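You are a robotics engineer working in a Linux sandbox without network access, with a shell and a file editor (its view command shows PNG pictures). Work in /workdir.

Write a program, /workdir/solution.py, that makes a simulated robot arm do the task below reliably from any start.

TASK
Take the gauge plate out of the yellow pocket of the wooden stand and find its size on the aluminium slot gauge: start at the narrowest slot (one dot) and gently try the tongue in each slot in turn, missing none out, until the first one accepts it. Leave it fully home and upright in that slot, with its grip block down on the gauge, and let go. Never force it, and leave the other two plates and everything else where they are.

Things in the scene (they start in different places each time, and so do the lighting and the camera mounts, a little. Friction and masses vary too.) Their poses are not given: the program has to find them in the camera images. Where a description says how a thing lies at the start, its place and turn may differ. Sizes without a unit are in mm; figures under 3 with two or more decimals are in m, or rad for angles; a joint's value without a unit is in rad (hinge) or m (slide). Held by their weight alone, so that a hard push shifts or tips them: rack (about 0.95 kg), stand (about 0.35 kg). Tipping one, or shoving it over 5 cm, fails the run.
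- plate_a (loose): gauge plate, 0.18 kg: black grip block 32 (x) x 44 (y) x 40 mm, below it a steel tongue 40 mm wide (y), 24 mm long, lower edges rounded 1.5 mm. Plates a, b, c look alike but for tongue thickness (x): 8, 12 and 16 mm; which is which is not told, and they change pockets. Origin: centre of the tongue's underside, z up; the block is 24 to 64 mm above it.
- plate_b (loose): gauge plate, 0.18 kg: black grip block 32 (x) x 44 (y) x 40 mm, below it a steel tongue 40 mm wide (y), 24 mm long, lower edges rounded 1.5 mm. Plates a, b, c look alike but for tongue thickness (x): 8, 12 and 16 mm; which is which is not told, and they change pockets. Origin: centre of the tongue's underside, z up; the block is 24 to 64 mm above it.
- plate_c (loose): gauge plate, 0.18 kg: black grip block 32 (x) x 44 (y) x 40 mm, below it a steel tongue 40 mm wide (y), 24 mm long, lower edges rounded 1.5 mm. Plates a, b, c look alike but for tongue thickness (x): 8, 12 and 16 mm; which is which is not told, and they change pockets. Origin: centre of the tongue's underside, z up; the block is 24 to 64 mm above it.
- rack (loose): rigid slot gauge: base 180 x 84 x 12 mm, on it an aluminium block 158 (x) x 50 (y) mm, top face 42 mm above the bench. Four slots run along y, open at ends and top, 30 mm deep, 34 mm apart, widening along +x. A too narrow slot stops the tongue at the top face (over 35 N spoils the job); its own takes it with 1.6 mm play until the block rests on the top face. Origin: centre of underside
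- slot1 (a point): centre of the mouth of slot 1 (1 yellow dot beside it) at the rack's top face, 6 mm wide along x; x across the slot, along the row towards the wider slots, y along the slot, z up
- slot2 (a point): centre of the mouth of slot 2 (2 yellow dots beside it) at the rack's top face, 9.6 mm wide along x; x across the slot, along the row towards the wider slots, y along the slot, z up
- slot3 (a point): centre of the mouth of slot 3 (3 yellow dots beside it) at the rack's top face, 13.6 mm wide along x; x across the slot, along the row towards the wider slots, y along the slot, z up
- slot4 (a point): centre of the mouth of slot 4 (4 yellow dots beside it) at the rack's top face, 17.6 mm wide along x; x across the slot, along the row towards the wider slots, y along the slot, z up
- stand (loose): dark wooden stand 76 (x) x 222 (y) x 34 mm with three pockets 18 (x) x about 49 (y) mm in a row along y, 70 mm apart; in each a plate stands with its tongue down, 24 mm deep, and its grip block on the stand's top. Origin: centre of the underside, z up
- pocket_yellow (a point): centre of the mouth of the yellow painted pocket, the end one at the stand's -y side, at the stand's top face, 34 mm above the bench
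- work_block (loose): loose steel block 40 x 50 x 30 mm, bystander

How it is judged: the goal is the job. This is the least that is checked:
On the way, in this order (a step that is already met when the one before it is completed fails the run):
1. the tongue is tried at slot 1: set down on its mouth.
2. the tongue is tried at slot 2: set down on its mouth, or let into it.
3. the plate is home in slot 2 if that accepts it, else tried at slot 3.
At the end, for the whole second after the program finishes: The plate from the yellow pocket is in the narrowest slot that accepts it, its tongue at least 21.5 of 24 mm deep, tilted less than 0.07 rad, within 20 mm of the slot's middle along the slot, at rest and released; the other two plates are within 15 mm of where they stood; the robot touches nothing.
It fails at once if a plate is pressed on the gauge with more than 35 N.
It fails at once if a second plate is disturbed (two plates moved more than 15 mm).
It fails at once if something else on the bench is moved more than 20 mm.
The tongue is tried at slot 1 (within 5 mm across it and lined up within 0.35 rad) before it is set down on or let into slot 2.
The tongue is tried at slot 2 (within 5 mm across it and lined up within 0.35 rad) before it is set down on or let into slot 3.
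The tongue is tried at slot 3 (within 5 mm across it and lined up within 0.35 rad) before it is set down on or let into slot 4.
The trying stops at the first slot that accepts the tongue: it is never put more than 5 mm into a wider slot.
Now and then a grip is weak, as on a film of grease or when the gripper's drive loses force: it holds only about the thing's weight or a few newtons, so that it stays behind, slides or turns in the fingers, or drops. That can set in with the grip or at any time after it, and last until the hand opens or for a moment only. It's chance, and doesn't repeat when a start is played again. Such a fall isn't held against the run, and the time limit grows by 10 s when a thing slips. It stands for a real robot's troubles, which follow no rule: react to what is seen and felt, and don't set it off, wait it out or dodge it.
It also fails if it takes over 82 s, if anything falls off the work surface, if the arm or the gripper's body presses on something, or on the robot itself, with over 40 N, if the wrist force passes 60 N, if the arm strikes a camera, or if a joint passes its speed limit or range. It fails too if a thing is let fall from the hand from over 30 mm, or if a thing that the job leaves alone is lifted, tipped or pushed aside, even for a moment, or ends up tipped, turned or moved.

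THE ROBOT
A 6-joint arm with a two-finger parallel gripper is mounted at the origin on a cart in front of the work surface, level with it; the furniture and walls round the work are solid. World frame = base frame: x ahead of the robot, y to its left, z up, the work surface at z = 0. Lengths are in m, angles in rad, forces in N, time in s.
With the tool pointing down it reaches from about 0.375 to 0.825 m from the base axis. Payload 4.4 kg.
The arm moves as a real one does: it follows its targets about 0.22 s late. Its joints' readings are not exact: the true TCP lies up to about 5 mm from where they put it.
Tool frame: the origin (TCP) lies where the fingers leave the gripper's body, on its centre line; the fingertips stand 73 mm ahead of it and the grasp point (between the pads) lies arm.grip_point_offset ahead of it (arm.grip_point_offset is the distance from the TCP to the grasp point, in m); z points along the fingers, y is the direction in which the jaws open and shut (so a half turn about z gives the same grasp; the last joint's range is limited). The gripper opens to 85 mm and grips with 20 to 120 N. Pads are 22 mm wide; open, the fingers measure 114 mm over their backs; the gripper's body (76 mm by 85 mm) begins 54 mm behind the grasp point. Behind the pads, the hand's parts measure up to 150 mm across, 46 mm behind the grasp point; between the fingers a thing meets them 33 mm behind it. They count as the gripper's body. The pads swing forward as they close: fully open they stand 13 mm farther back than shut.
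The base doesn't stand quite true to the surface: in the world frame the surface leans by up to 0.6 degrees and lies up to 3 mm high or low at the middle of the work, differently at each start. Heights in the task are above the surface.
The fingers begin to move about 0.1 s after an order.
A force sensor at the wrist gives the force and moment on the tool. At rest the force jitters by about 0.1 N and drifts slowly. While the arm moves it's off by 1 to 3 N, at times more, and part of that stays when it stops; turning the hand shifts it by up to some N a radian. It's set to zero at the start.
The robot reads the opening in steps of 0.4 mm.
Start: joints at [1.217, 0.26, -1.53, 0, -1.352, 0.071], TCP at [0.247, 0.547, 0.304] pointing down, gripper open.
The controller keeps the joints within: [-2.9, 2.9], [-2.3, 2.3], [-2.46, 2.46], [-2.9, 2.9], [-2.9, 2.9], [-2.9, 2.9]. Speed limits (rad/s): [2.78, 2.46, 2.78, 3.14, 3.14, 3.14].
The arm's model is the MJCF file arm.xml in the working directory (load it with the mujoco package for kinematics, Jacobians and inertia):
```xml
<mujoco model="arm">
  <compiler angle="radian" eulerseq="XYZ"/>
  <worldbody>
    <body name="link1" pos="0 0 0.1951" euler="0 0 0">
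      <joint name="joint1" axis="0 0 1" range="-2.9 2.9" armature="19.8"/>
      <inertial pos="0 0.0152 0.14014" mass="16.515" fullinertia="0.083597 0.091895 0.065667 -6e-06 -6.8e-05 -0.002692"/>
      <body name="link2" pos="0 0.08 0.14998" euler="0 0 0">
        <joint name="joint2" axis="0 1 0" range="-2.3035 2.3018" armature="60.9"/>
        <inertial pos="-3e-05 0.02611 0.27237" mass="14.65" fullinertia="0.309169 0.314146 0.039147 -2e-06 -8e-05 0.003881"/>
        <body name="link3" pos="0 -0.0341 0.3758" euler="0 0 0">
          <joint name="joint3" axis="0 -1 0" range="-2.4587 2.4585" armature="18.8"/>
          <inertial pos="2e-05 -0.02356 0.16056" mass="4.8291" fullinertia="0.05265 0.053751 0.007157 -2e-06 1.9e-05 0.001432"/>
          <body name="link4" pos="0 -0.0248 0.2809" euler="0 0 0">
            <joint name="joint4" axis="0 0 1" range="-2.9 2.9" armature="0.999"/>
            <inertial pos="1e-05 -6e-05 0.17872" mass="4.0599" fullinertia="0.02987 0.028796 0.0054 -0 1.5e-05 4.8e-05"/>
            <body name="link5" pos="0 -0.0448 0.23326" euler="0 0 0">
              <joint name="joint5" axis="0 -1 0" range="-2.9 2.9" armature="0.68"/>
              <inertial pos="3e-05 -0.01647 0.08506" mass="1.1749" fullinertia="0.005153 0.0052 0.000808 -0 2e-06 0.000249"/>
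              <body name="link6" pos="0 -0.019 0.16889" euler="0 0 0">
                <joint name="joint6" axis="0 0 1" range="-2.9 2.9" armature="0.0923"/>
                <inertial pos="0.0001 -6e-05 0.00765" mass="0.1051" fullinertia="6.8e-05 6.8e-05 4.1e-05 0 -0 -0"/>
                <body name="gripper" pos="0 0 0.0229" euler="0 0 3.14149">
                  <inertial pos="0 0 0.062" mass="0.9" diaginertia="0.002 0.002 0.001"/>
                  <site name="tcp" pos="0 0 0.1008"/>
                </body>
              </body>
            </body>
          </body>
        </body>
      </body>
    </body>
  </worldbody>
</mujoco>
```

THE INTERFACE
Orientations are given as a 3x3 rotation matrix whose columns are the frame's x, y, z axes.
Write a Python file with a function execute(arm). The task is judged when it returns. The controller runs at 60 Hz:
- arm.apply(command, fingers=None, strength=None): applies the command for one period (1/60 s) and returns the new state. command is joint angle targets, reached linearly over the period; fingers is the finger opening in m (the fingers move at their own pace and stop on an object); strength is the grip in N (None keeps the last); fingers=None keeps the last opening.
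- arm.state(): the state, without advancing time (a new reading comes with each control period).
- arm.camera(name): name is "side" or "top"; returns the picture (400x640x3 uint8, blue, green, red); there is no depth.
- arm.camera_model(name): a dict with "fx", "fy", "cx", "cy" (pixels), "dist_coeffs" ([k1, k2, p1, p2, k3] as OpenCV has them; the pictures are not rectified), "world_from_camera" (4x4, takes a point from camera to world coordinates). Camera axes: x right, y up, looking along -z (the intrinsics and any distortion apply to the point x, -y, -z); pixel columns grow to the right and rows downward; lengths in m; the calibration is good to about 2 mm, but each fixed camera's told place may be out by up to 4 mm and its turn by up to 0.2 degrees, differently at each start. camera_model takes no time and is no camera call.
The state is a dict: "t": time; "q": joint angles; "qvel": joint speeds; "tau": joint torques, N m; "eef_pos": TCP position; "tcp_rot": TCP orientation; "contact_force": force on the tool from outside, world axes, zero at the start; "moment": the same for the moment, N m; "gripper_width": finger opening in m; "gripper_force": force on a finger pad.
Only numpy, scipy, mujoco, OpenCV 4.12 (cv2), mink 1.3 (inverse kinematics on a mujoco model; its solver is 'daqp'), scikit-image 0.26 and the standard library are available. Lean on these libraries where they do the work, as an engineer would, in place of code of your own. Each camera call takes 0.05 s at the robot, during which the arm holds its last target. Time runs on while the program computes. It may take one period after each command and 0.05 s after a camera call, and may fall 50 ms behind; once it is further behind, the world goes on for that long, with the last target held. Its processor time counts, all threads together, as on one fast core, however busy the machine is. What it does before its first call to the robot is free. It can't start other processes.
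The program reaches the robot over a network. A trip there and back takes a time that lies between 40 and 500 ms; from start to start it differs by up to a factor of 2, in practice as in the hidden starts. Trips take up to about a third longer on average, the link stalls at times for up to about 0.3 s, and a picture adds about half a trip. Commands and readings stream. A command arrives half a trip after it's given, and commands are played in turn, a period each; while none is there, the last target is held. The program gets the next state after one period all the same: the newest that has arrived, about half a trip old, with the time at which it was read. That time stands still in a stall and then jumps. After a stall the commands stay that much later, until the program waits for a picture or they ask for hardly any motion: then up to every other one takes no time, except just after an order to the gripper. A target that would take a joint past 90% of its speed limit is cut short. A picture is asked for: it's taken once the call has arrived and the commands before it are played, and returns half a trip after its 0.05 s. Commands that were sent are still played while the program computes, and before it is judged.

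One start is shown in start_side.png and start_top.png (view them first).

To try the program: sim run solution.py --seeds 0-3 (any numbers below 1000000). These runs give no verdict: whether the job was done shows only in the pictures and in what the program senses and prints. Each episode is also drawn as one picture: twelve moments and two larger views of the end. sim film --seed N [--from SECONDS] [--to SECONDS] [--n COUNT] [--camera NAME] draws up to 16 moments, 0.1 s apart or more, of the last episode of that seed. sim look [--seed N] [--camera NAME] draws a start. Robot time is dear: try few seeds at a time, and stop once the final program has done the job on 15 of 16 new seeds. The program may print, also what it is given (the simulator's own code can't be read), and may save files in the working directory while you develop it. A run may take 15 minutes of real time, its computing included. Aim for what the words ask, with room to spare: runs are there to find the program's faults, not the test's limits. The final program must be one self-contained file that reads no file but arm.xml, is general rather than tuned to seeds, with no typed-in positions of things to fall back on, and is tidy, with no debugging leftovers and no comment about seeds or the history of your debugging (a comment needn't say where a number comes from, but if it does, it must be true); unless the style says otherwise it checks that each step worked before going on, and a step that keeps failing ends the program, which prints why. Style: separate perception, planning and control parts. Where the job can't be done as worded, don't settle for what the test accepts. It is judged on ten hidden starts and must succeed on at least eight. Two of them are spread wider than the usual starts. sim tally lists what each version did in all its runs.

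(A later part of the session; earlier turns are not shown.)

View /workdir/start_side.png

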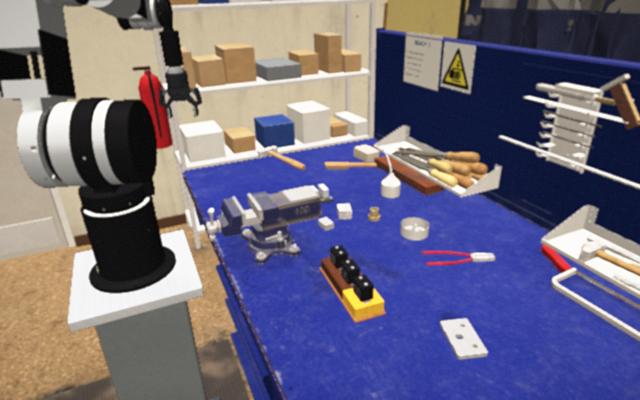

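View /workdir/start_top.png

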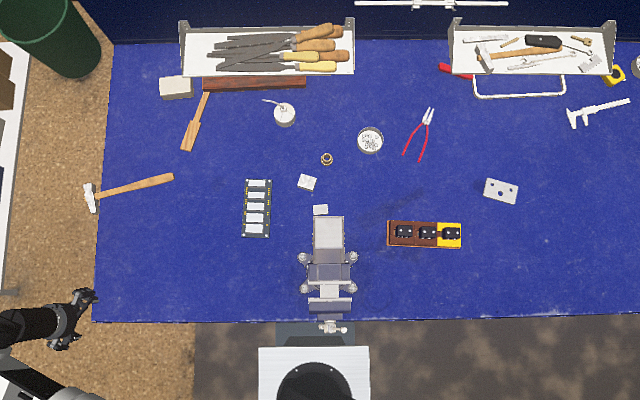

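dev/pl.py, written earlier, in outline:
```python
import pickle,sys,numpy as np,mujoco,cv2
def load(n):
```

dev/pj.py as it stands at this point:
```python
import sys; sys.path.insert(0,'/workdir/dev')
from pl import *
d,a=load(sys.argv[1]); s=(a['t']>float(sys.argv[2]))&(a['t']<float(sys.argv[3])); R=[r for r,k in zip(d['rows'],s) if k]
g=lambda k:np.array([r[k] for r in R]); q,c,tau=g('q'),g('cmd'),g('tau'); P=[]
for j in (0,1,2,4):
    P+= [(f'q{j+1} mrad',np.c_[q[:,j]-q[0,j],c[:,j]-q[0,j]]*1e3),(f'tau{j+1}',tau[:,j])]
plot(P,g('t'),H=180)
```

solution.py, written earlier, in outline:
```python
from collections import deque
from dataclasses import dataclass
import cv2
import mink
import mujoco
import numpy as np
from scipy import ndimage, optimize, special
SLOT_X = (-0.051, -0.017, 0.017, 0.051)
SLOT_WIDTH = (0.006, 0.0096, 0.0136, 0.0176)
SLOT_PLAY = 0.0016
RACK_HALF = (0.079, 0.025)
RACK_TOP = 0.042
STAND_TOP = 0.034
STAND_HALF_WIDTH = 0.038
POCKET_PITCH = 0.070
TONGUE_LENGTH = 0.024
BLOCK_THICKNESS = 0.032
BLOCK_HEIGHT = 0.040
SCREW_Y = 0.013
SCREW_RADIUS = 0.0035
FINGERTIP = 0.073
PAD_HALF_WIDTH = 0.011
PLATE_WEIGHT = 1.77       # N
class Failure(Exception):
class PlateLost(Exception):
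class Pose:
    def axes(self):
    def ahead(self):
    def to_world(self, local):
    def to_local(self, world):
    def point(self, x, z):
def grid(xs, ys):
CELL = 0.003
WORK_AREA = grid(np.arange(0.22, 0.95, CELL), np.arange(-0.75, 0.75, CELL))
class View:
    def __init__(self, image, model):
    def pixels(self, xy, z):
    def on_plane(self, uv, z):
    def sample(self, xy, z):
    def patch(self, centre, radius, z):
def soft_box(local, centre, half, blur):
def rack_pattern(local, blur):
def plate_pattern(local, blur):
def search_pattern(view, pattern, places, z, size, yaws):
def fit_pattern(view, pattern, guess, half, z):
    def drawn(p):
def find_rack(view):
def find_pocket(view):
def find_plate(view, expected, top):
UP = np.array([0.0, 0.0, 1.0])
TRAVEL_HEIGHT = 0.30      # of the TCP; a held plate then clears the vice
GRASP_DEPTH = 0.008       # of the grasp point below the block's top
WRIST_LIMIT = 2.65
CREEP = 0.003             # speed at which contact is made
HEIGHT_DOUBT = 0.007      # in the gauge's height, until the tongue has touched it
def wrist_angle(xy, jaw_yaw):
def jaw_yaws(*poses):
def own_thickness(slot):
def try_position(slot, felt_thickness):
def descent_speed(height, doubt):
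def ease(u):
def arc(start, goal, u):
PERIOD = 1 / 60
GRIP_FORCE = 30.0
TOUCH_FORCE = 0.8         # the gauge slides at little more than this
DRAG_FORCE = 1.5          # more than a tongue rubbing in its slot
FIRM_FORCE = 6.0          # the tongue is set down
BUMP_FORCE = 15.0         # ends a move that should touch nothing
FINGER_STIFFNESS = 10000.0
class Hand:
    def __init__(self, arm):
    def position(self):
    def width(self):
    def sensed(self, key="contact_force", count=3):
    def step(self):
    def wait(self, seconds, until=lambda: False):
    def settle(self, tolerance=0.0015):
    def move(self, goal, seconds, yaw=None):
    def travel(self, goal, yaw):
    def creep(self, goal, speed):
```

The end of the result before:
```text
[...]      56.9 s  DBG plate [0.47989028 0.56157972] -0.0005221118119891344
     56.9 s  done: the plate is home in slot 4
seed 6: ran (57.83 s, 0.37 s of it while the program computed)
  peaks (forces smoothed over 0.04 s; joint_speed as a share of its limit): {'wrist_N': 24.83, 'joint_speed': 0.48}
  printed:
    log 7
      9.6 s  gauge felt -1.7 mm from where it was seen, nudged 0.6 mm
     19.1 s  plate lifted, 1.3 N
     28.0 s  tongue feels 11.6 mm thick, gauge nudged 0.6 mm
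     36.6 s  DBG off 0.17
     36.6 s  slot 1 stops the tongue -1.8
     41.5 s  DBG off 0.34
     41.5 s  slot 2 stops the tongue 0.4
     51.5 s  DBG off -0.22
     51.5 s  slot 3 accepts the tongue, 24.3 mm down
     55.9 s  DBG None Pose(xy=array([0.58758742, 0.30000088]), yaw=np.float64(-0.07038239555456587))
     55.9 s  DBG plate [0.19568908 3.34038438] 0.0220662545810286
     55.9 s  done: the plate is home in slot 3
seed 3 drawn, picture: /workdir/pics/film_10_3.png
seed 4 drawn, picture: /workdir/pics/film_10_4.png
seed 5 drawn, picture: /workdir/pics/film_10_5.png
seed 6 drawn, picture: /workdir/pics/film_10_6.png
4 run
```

```bash
cd /workdir; python dev/pl.py 7 12 53; python - <<'E'
import sys; sys.path.insert(0,'/workdir/dev'); sys.path.insert(0,'/workdir')
from pl import *; import solution as S
o=[]
for n in (6,4,5,7):
    d,a=load(n); v0=S.View(*d['pics'][0][1:3]); v1=S.View(*d['pics'][-1][1:3]); r=S.find_rack(v0); p=S.find_pocket(v0)
    sp=np.arange(-.11,.11,.0007); sq=np.arange(-.06,.06,.0007)
    o.append(np.hstack([v.sample(r.to_world(S.grid(-sp,-sq)),.042) for v in (v0,v1)]+[v.sample(p.to_world(S.grid(sp+.07,sq)[...,::-1]),.034) for v in (v0,v1)]))
cv2.imwrite('dev/m2.png',np.vstack([np.hstack(o[:2]),np.hstack(o[2:])]))
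E
```

View /workdir/dev/m.png

View /workdir/dev/m2.png

```text
[ WARN:0@2.846] global loadsave.cpp:1063 imwrite_ Unsupported depth image for selected encoder is fallbacked to CV_8U.
```

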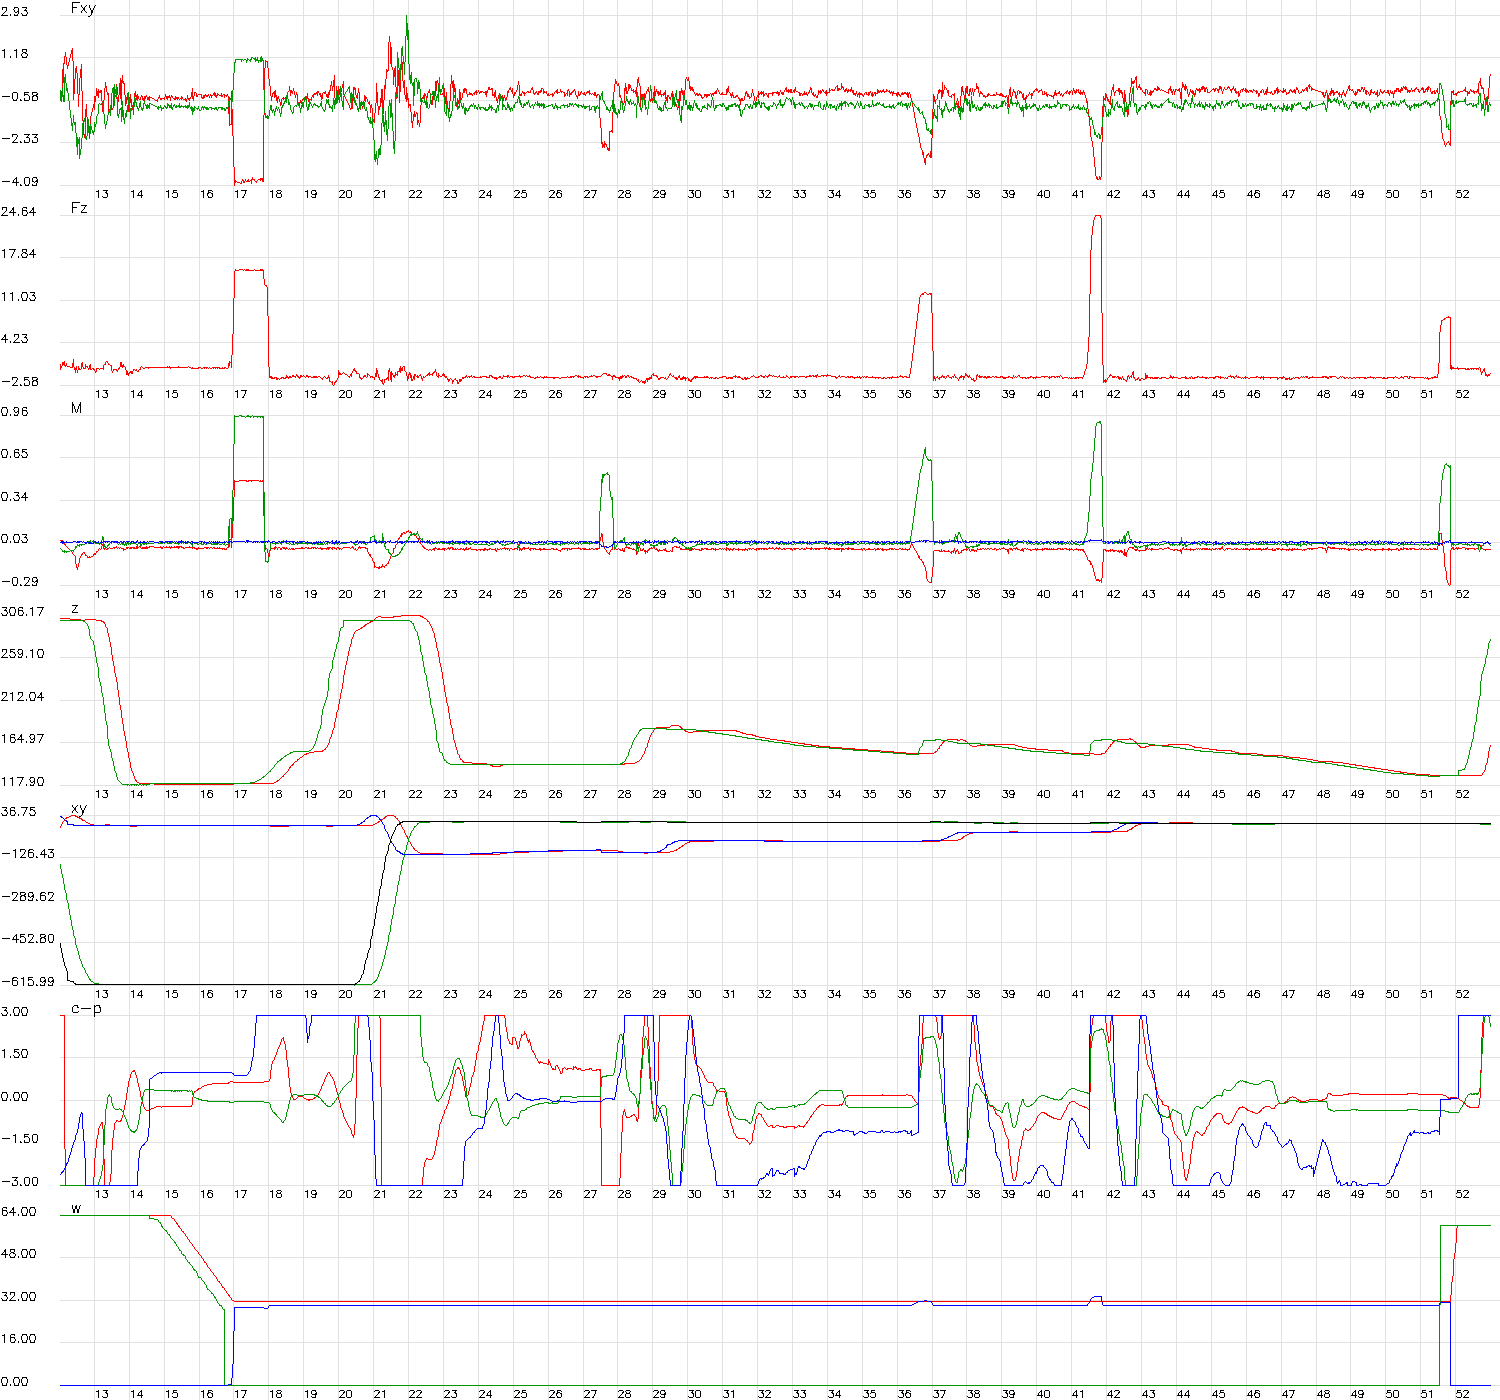

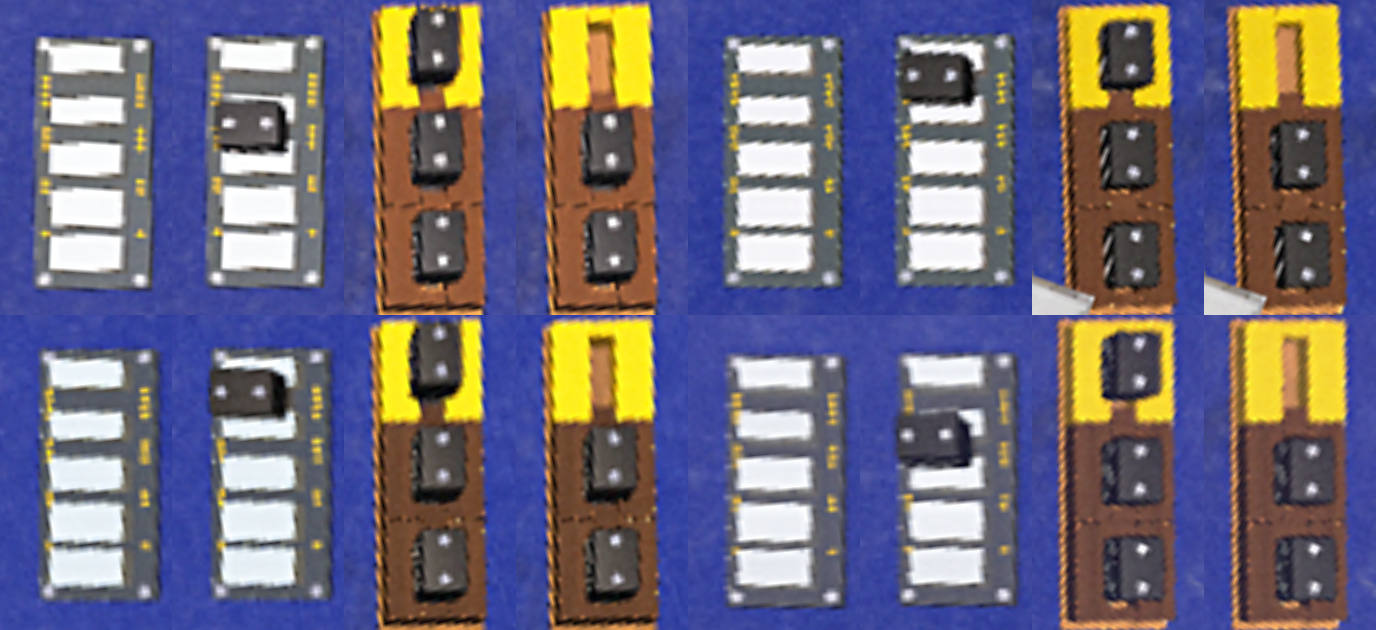

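```bash
cd /workdir; python dev/pj.py 7 36.5 42; cp dev/m.png dev/m2.png; cat > dev/sp.py <<'E'
import sys; sys.path.insert(0,'/workdir/dev')
from pl import *
for n in sys.argv[1:]:
    d,a=load(n); t,k=np.unique(a['t'],return_index=True); z=a['p'][k,2]*1e3; F=a['F'][k,2]; i=60
    while i<len(t):
        if F[i]>3.5 and t[i]>22:
            zz=np.interp(t[i]-np.arange(25,-1,-1)*.1-.03,t,z); print(n,'%.1f peak %4.1f'%(t[i],F[i:i+40].max()-np.median(F[i-60:i-20])),' '.join('%2.0f'%v for v in -np.diff(zz)*10)); i+=100
        i+=1
E
python dev/sp.py 4 5 6 7
```

View /workdir/dev/m2.png

```text
4 34.7 peak 22.3  3  3  3  3  3  3  3  3  3  3  3  3  3  3  3  3  3  3  3  2  1  1  1  2  3
4 39.3 peak 12.4  0  0 -0  0  4 12 12  6  1  1  3  5  4  4  3  4  9 10  7  3  1  2  2  3  3
4 43.7 peak  7.8  0  0 -0 -0  0 -0  3 17 21 12  4  4  5  5  4  6  6  4  2  1  2  3  4  3  3
4 53.4 peak 12.8  6  6  6  6  6  6  6  6  6  6  6  6  6  6  6  4  3  3  3  3  3  3  3  3  3
5 34.1 peak 10.5  6  6  6  6  6  6  6  6  6  6  6  6  6  6  5  4  3  3  3  3  3  3  3  3  2
5 38.5 peak 12.8 -0  0 -1 -0  0  0 10 15 10  5  4  5  4  4  2  1  7  8  5  2  4  6  3  3  3
5 42.9 peak 12.5  0  0  0 -0 -0  0  0  9 16 11  5  4  5  5  3  6  9  8  4  1  1  2  4  4  3
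5 52.5 peak 13.4  6  6  6  6  6  6  6  6  6  6  6  6  6  4  3  3  4  4  4  3  3  2  3  3  3
6 34.5 peak 18.8  3  3  3  3  3  3  3  3  3  3  3  3  3  3  3  3  3  3  3  3  3  3  3  3  3
6 39.1 peak 15.5 -0 -0  0  0  0  1 11 12  6  2  3  5  4  4  3  3  8 10  8  4  1  1  3  4  4
6 48.6 peak 17.3  6  6  6  6  6  5  6  6  6  6  6  6  6  6  6  6  4  3  3  3  3  3  3  3  3
7 36.6 peak 13.6  3  3  3  3  3  3  3  3  3  3  3  3  3  3  3  3  3  3  3  3  3  3  3  1  0
7 41.5 peak 26.0  0 -0  0  1  9 13 10  5  4  5  5  4  2  1  1  1  2  9 13 10  4  0  0  1  1
7 51.5 peak  9.8  6  6  6  6  6  6  6  6  6  6  6  6  6  6  6  6  5  4  3  2  3  3  3  3  3
```

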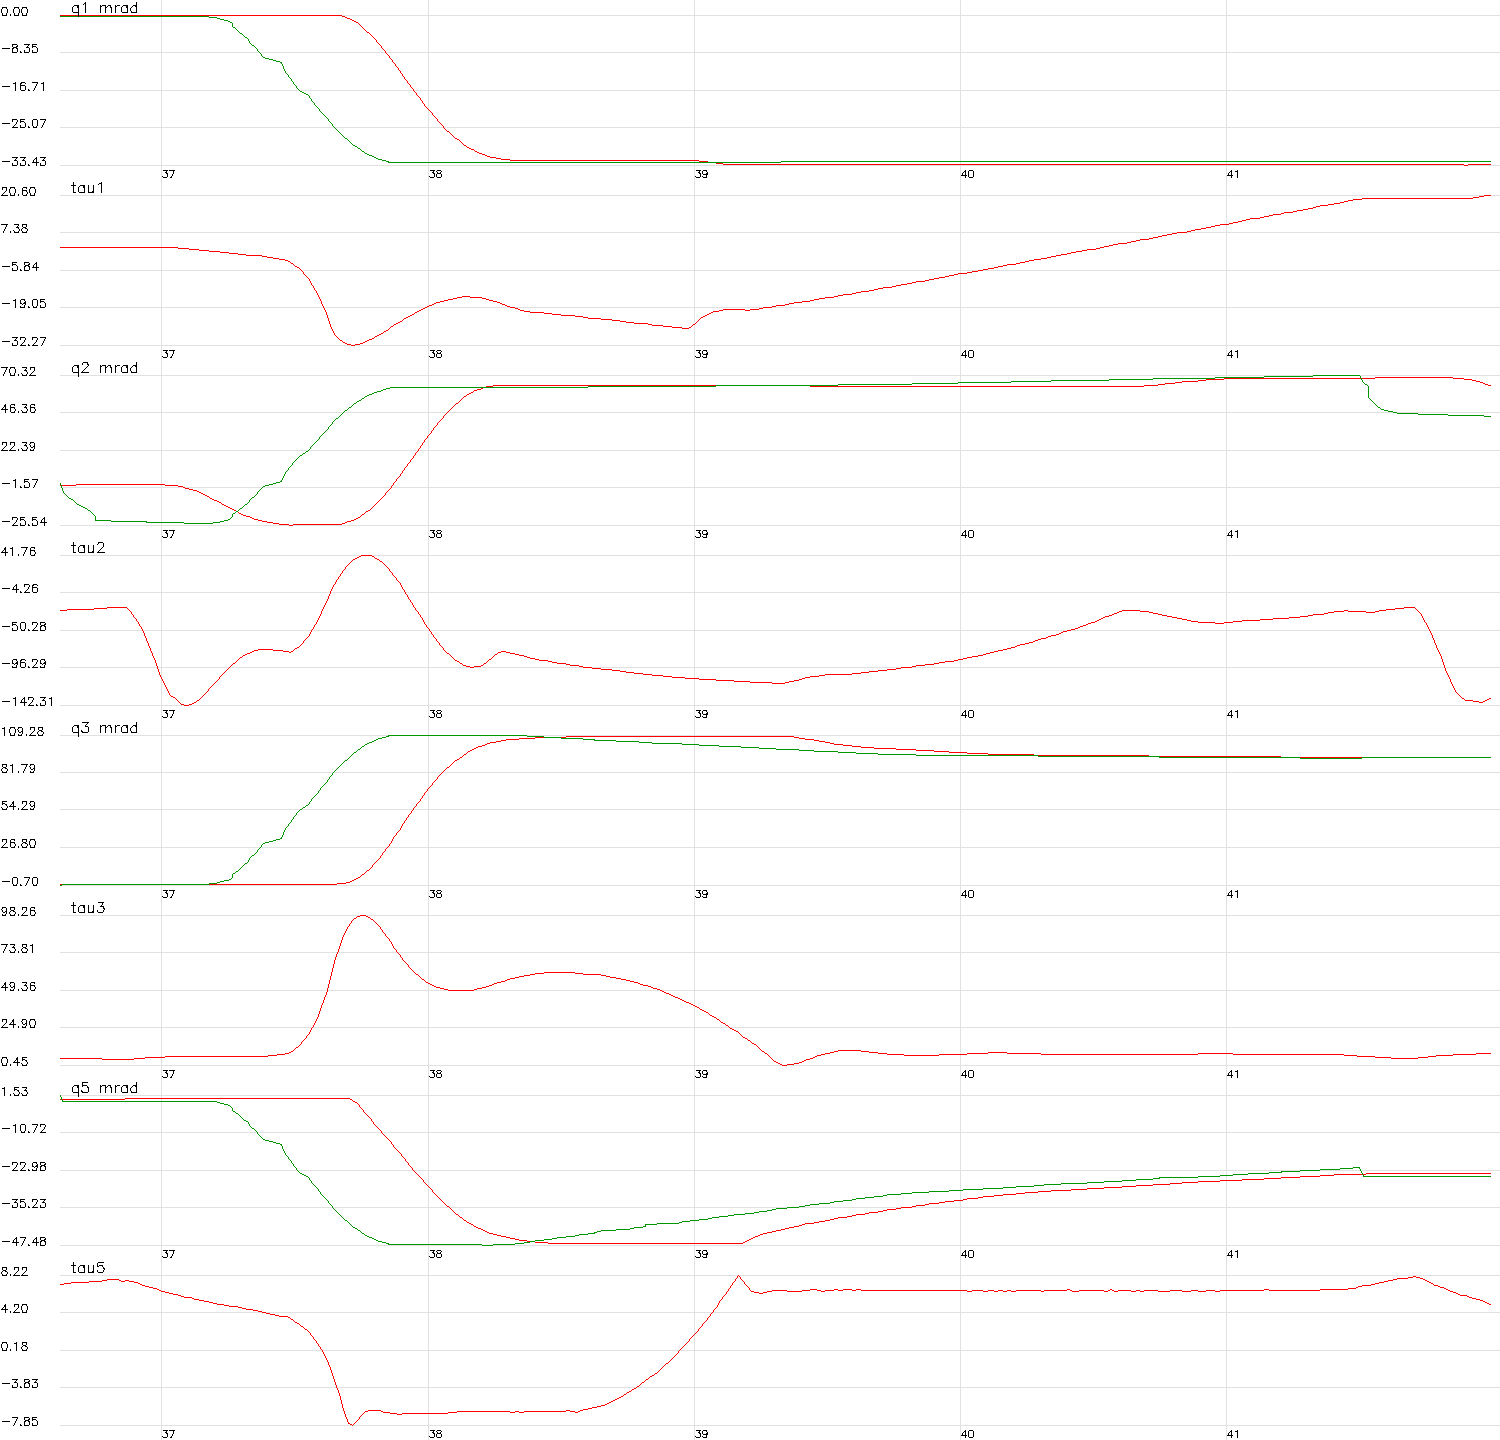

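```bash
cd /workdir; python - <<'E'
import sys; sys.path.insert(0,'/workdir/dev')
from pl import *
np.set_printoptions(suppress=True,linewidth=170)
for n,t0 in((4,34.25),(7,41.25),(6,34.3)):
    d,a=load(n); R=d['rows']; s=np.where((a['t']>t0)&(a['t']<t0+.8))[0][::2]; g=lambda k:np.array([R[i][k] for i in s]); q=g('q'); c=g('cmd')
    print(np.c_[a['t'][s],a['p'][s,2]*1e3,a['F'][s],(q-q[0])[:,[1,2,4]]*1e3,(c-q[0])[:,1]*1e3,g('tau')[:,[1,2,4]]].round(2))
E
```

```text
[[ 34.26 154.89   0.73   0.5   -1.66   0.     0.     0.     1.12 -12.71   6.07   6.5 ]
 [ 34.29 154.87   0.58   0.57  -1.52   0.03  -0.01   0.1    1.27 -12.38   6.03   6.47]
 [ 34.33 154.85   0.74   0.44  -1.69   0.05  -0.03   0.2    1.41 -12.35   6.     6.49]
 [ 34.35 154.83   0.66   0.44  -1.69   0.08  -0.05   0.26   1.56 -12.18   6.04   6.55]
 [ 34.39 154.79   0.56   0.46  -1.69   0.13  -0.08   0.36   1.71 -11.92   6.06   6.56]
 [ 34.42 154.76   0.61   0.42  -1.61   0.18  -0.1    0.46   1.86 -11.54   6.     6.56]
 [ 34.46 154.71   0.66   0.51  -1.76   0.24  -0.13   0.58   2.   -11.43   5.91   6.54]
 [ 34.49 154.65   0.61   0.33  -1.66   0.33  -0.17   0.73   2.15 -11.31   5.99   6.54]
 [ 34.52 154.57   0.63   0.25  -1.61   0.44  -0.21   0.88   2.3  -11.35   5.94   6.55]
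 [ 34.56 154.49   0.65   0.41  -1.62   0.56  -0.26   1.05   2.44 -11.45   6.02   6.53]
 [ 34.58 154.41   0.81   0.47  -1.49   0.67  -0.3    1.18   2.59 -11.66   6.03   6.53]
 [ 34.62 154.31   0.73   0.61  -1.43   0.82  -0.35   1.36   2.74 -11.8    6.1    6.5 ]
 [ 34.66 154.2    0.46   0.91   2.17   1.    -0.39   1.59   2.89 -11.9    5.75   6.48]
 [ 34.69 154.15  -0.06   1.33   6.91   1.13  -0.37   1.72   3.03 -11.08   5.17   6.7 ]
 [ 34.72 154.12  -0.74   1.49  10.68   1.21  -0.35   1.79  -3.9   -9.66   4.89   6.83]
 [ 34.76 154.11  -1.02   1.34  12.46   1.24  -0.34   1.85  -8.9   -8.03   4.61   7.05]
 [ 34.78 154.1   -1.16   1.27  12.99   1.25  -0.34   1.9  -13.9   -6.98   4.41   7.14]
 [ 34.82 154.1   -1.37   0.69  13.13   1.25  -0.34   1.99 -18.9   -5.72   4.24   7.32]
 [ 34.86 154.09  -1.39   0.17  13.74   1.27  -0.34   2.11 -21.49  -4.64   3.84   7.41]
 [ 34.88 154.09  -1.61  -0.07  15.08   1.28  -0.33   2.18 -21.65  -4.26   3.63   7.61]
 [ 34.92 154.07  -2.33  -0.31  17.99   1.33  -0.32   2.28 -21.82  -3.56   3.34   7.79]
 [ 34.95 154.06  -2.51  -0.23  20.06   1.36  -0.31   2.3  -21.99  -5.98   3.27   7.86]
 [ 34.98 154.05  -2.56  -0.37  20.33   1.37  -0.31   2.3  -22.15 -20.54   3.91   7.68]
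 [ 35.01 154.05  -2.55  -0.41  20.36   1.37  -0.31   2.3  -22.32 -37.05   4.21   7.36]]
[[  41.26  152.61   -0.2    -0.95   -1.44    0.      0.      0.      1.55  -34.78    7.22    6.56]
 [  41.32  152.56   -0.25   -0.97   -1.41    0.     -0.1     0.28    1.67  -32.43    7.31    6.54]
 [  41.34  152.55   -0.18   -0.84   -1.23   -0.     -0.14    0.41    1.79  -31.44    7.3     6.54]
 [  41.38  152.52   -0.29   -0.98   -0.66   -0.01   -0.2     0.57    1.91  -30.      7.29    6.62]
 [  41.42  152.5    -0.53   -0.93    0.26   -0.01   -0.25    0.75    2.03  -27.85    7.13    6.67]
 [  41.45  152.49   -0.66   -1.13    0.81   -0.01   -0.28    0.88    2.15  -26.35    6.84    6.69]
 [  41.48  152.45   -1.09   -1.21    3.62    0.06   -0.28    1.01    2.27  -27.59    6.36    6.79]
 [  41.52  152.37   -1.56   -1.25   10.01    0.2    -0.24    1.05   -2.23  -28.04    6.03    7.09]
 [  41.53  152.33   -1.75   -1.36   13.86    0.28   -0.21    1.08   -7.23  -28.41    5.89    7.13]
 [  41.53  152.33   -1.75   -1.36   13.86    0.28   -0.21    1.08  -12.23  -28.41    5.89    7.13]
 [  41.57  152.27   -2.24   -1.28   20.46    0.41   -0.17    1.12  -17.23  -27.79    5.65    7.33]
 [  41.65  152.22   -3.12   -1.88   24.31    0.5    -0.15    1.21  -22.23  -23.68    5.01    7.8 ]
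 [  41.68  152.23   -3.39   -1.91   24.4     0.49   -0.16    1.24  -22.4   -23.      4.87    7.84]
 [  41.71  152.22   -3.82   -2.07   24.55    0.5    -0.16    1.27  -22.56  -22.89    4.67    8.03]
 [  41.75  152.22   -3.79   -2.11   24.54    0.5    -0.16    1.28  -22.73  -40.82    5.61    7.65]
 [  41.78  152.22   -3.8    -1.99   24.56    0.5    -0.16    1.28  -22.9   -63.78    6.15    7.15]
 [  41.79  152.22   -3.75   -2.17   24.64    0.5    -0.16    1.29  -23.06  -70.36    6.37    7.09]
 [  41.82  152.22   -3.87   -2.15   24.58    0.49   -0.16    1.29  -23.23  -99.34    6.73    6.72]
 [  41.86  152.27   -3.38   -1.97   18.44    0.39   -0.2     1.29  -23.4  -123.53    7.06    6.29]
 [  41.88  152.44   -1.14   -1.45    3.39    0.06   -0.29    1.35  -23.56 -133.11    7.24    6.01]
 [  41.92  153.01   -0.43   -0.67   -1.77   -0.85   -0.32    1.37  -23.73 -136.91    7.56    5.85]
 [  41.98  154.8    -0.32   -0.83   -1.77   -3.63   -0.32    1.37  -23.9  -137.38    7.82    5.32]
 [  42.01  156.22   -0.36   -1.24   -2.     -5.84   -0.32    1.37  -23.83 -131.54    8.12    5.1 ]
 [  42.04  157.88   -0.63   -1.25   -1.36   -8.4    -0.31    1.37  -23.44 -122.81    8.31    4.82]]
[[  34.32  153.15    0.08   -0.18   -2.13    0.      0.      0.      1.74   -7.43    5.62    6.49]
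 [  34.35  153.05    0.1    -0.19   -2.07    0.16   -0.06    0.21    1.9    -7.54    5.6     6.38]
 [  34.38  152.95   -0.13   -0.17   -2.11    0.32   -0.12    0.42    2.06   -7.45    5.58    6.46]
 [  34.42  152.82   -0.21   -0.17   -1.97    0.51   -0.19    0.69    2.21   -7.52    5.63    6.57]
 [  34.46  152.73   -0.1    -0.29   -1.18    0.66   -0.24    0.9     2.37   -7.46    5.59    6.47]
 [  34.49  152.66    0.1    -0.96    2.33    0.8    -0.26    1.09    2.53   -7.07    5.12    6.53]
 [  34.52  152.62    0.28   -1.64    6.68    0.9    -0.23    1.21   -1.67   -6.16    4.69    6.7 ]
 [  34.56  152.6     0.04   -2.34    9.91    0.97   -0.21    1.3    -6.67   -4.77    4.36    6.88]
 [  34.58  152.59   -0.22   -2.83   11.66    1.     -0.21    1.36  -11.67   -3.49    4.09    7.02]
 [  34.59  152.58   -0.26   -2.84   11.95    1.     -0.2     1.38  -16.67   -3.1     4.      7.06]
 [  34.62  152.58   -0.74   -3.     12.9     1.02   -0.2     1.45  -21.67   -1.73    3.81    7.32]
 [  34.68  152.57   -1.63   -2.96   14.56    1.04   -0.2     1.57  -21.84    0.02    3.3     7.57]
 [  34.72  152.56   -1.97   -3.02   16.16    1.07   -0.19    1.64  -22.     -2.23    3.14    7.68]
 [  34.76  152.56   -1.95   -3.09   16.37    1.07   -0.19    1.65  -22.17  -21.52    3.67    7.4 ]
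 [  34.79  152.56   -2.1    -3.03   16.5     1.07   -0.19    1.65  -22.34  -45.42    4.11    7.14]
 [  34.83  152.56   -2.07   -3.06   16.49    1.07   -0.19    1.65  -22.5   -73.97    4.41    6.9 ]
 [  34.86  152.59   -1.11   -2.14   10.49    0.96   -0.22    1.68  -22.67  -98.41    4.66    6.68]
 [  34.89  152.82   -0.1     0.01   -2.4     0.42   -0.3     1.73  -22.84 -109.18    4.84    6.51]
 [  34.92  153.38    0.     -0.27   -2.27   -0.75   -0.29    1.73  -23.   -114.06    4.84    6.25]
 [  34.96  154.24   -0.05   -0.11   -2.08   -2.53   -0.29    1.73  -23.17 -112.07    4.85    6.05]
 [  34.98  155.07    0.09   -0.25   -2.31   -4.24   -0.29    1.72  -23.25 -106.47    4.9     6.02]
 [  35.02  156.36   -0.12    0.02   -2.41   -6.92   -0.29    1.73  -23.05  -96.04    5.05    5.89]
 [  35.03  157.07   -0.14    0.06   -2.55   -8.37   -0.29    1.72  -22.36  -90.2     5.03    5.76]
 [  35.06  158.16   -0.37    0.1    -2.16  -10.63   -0.29    1.72  -20.95  -81.23    5.08    5.69]]
```

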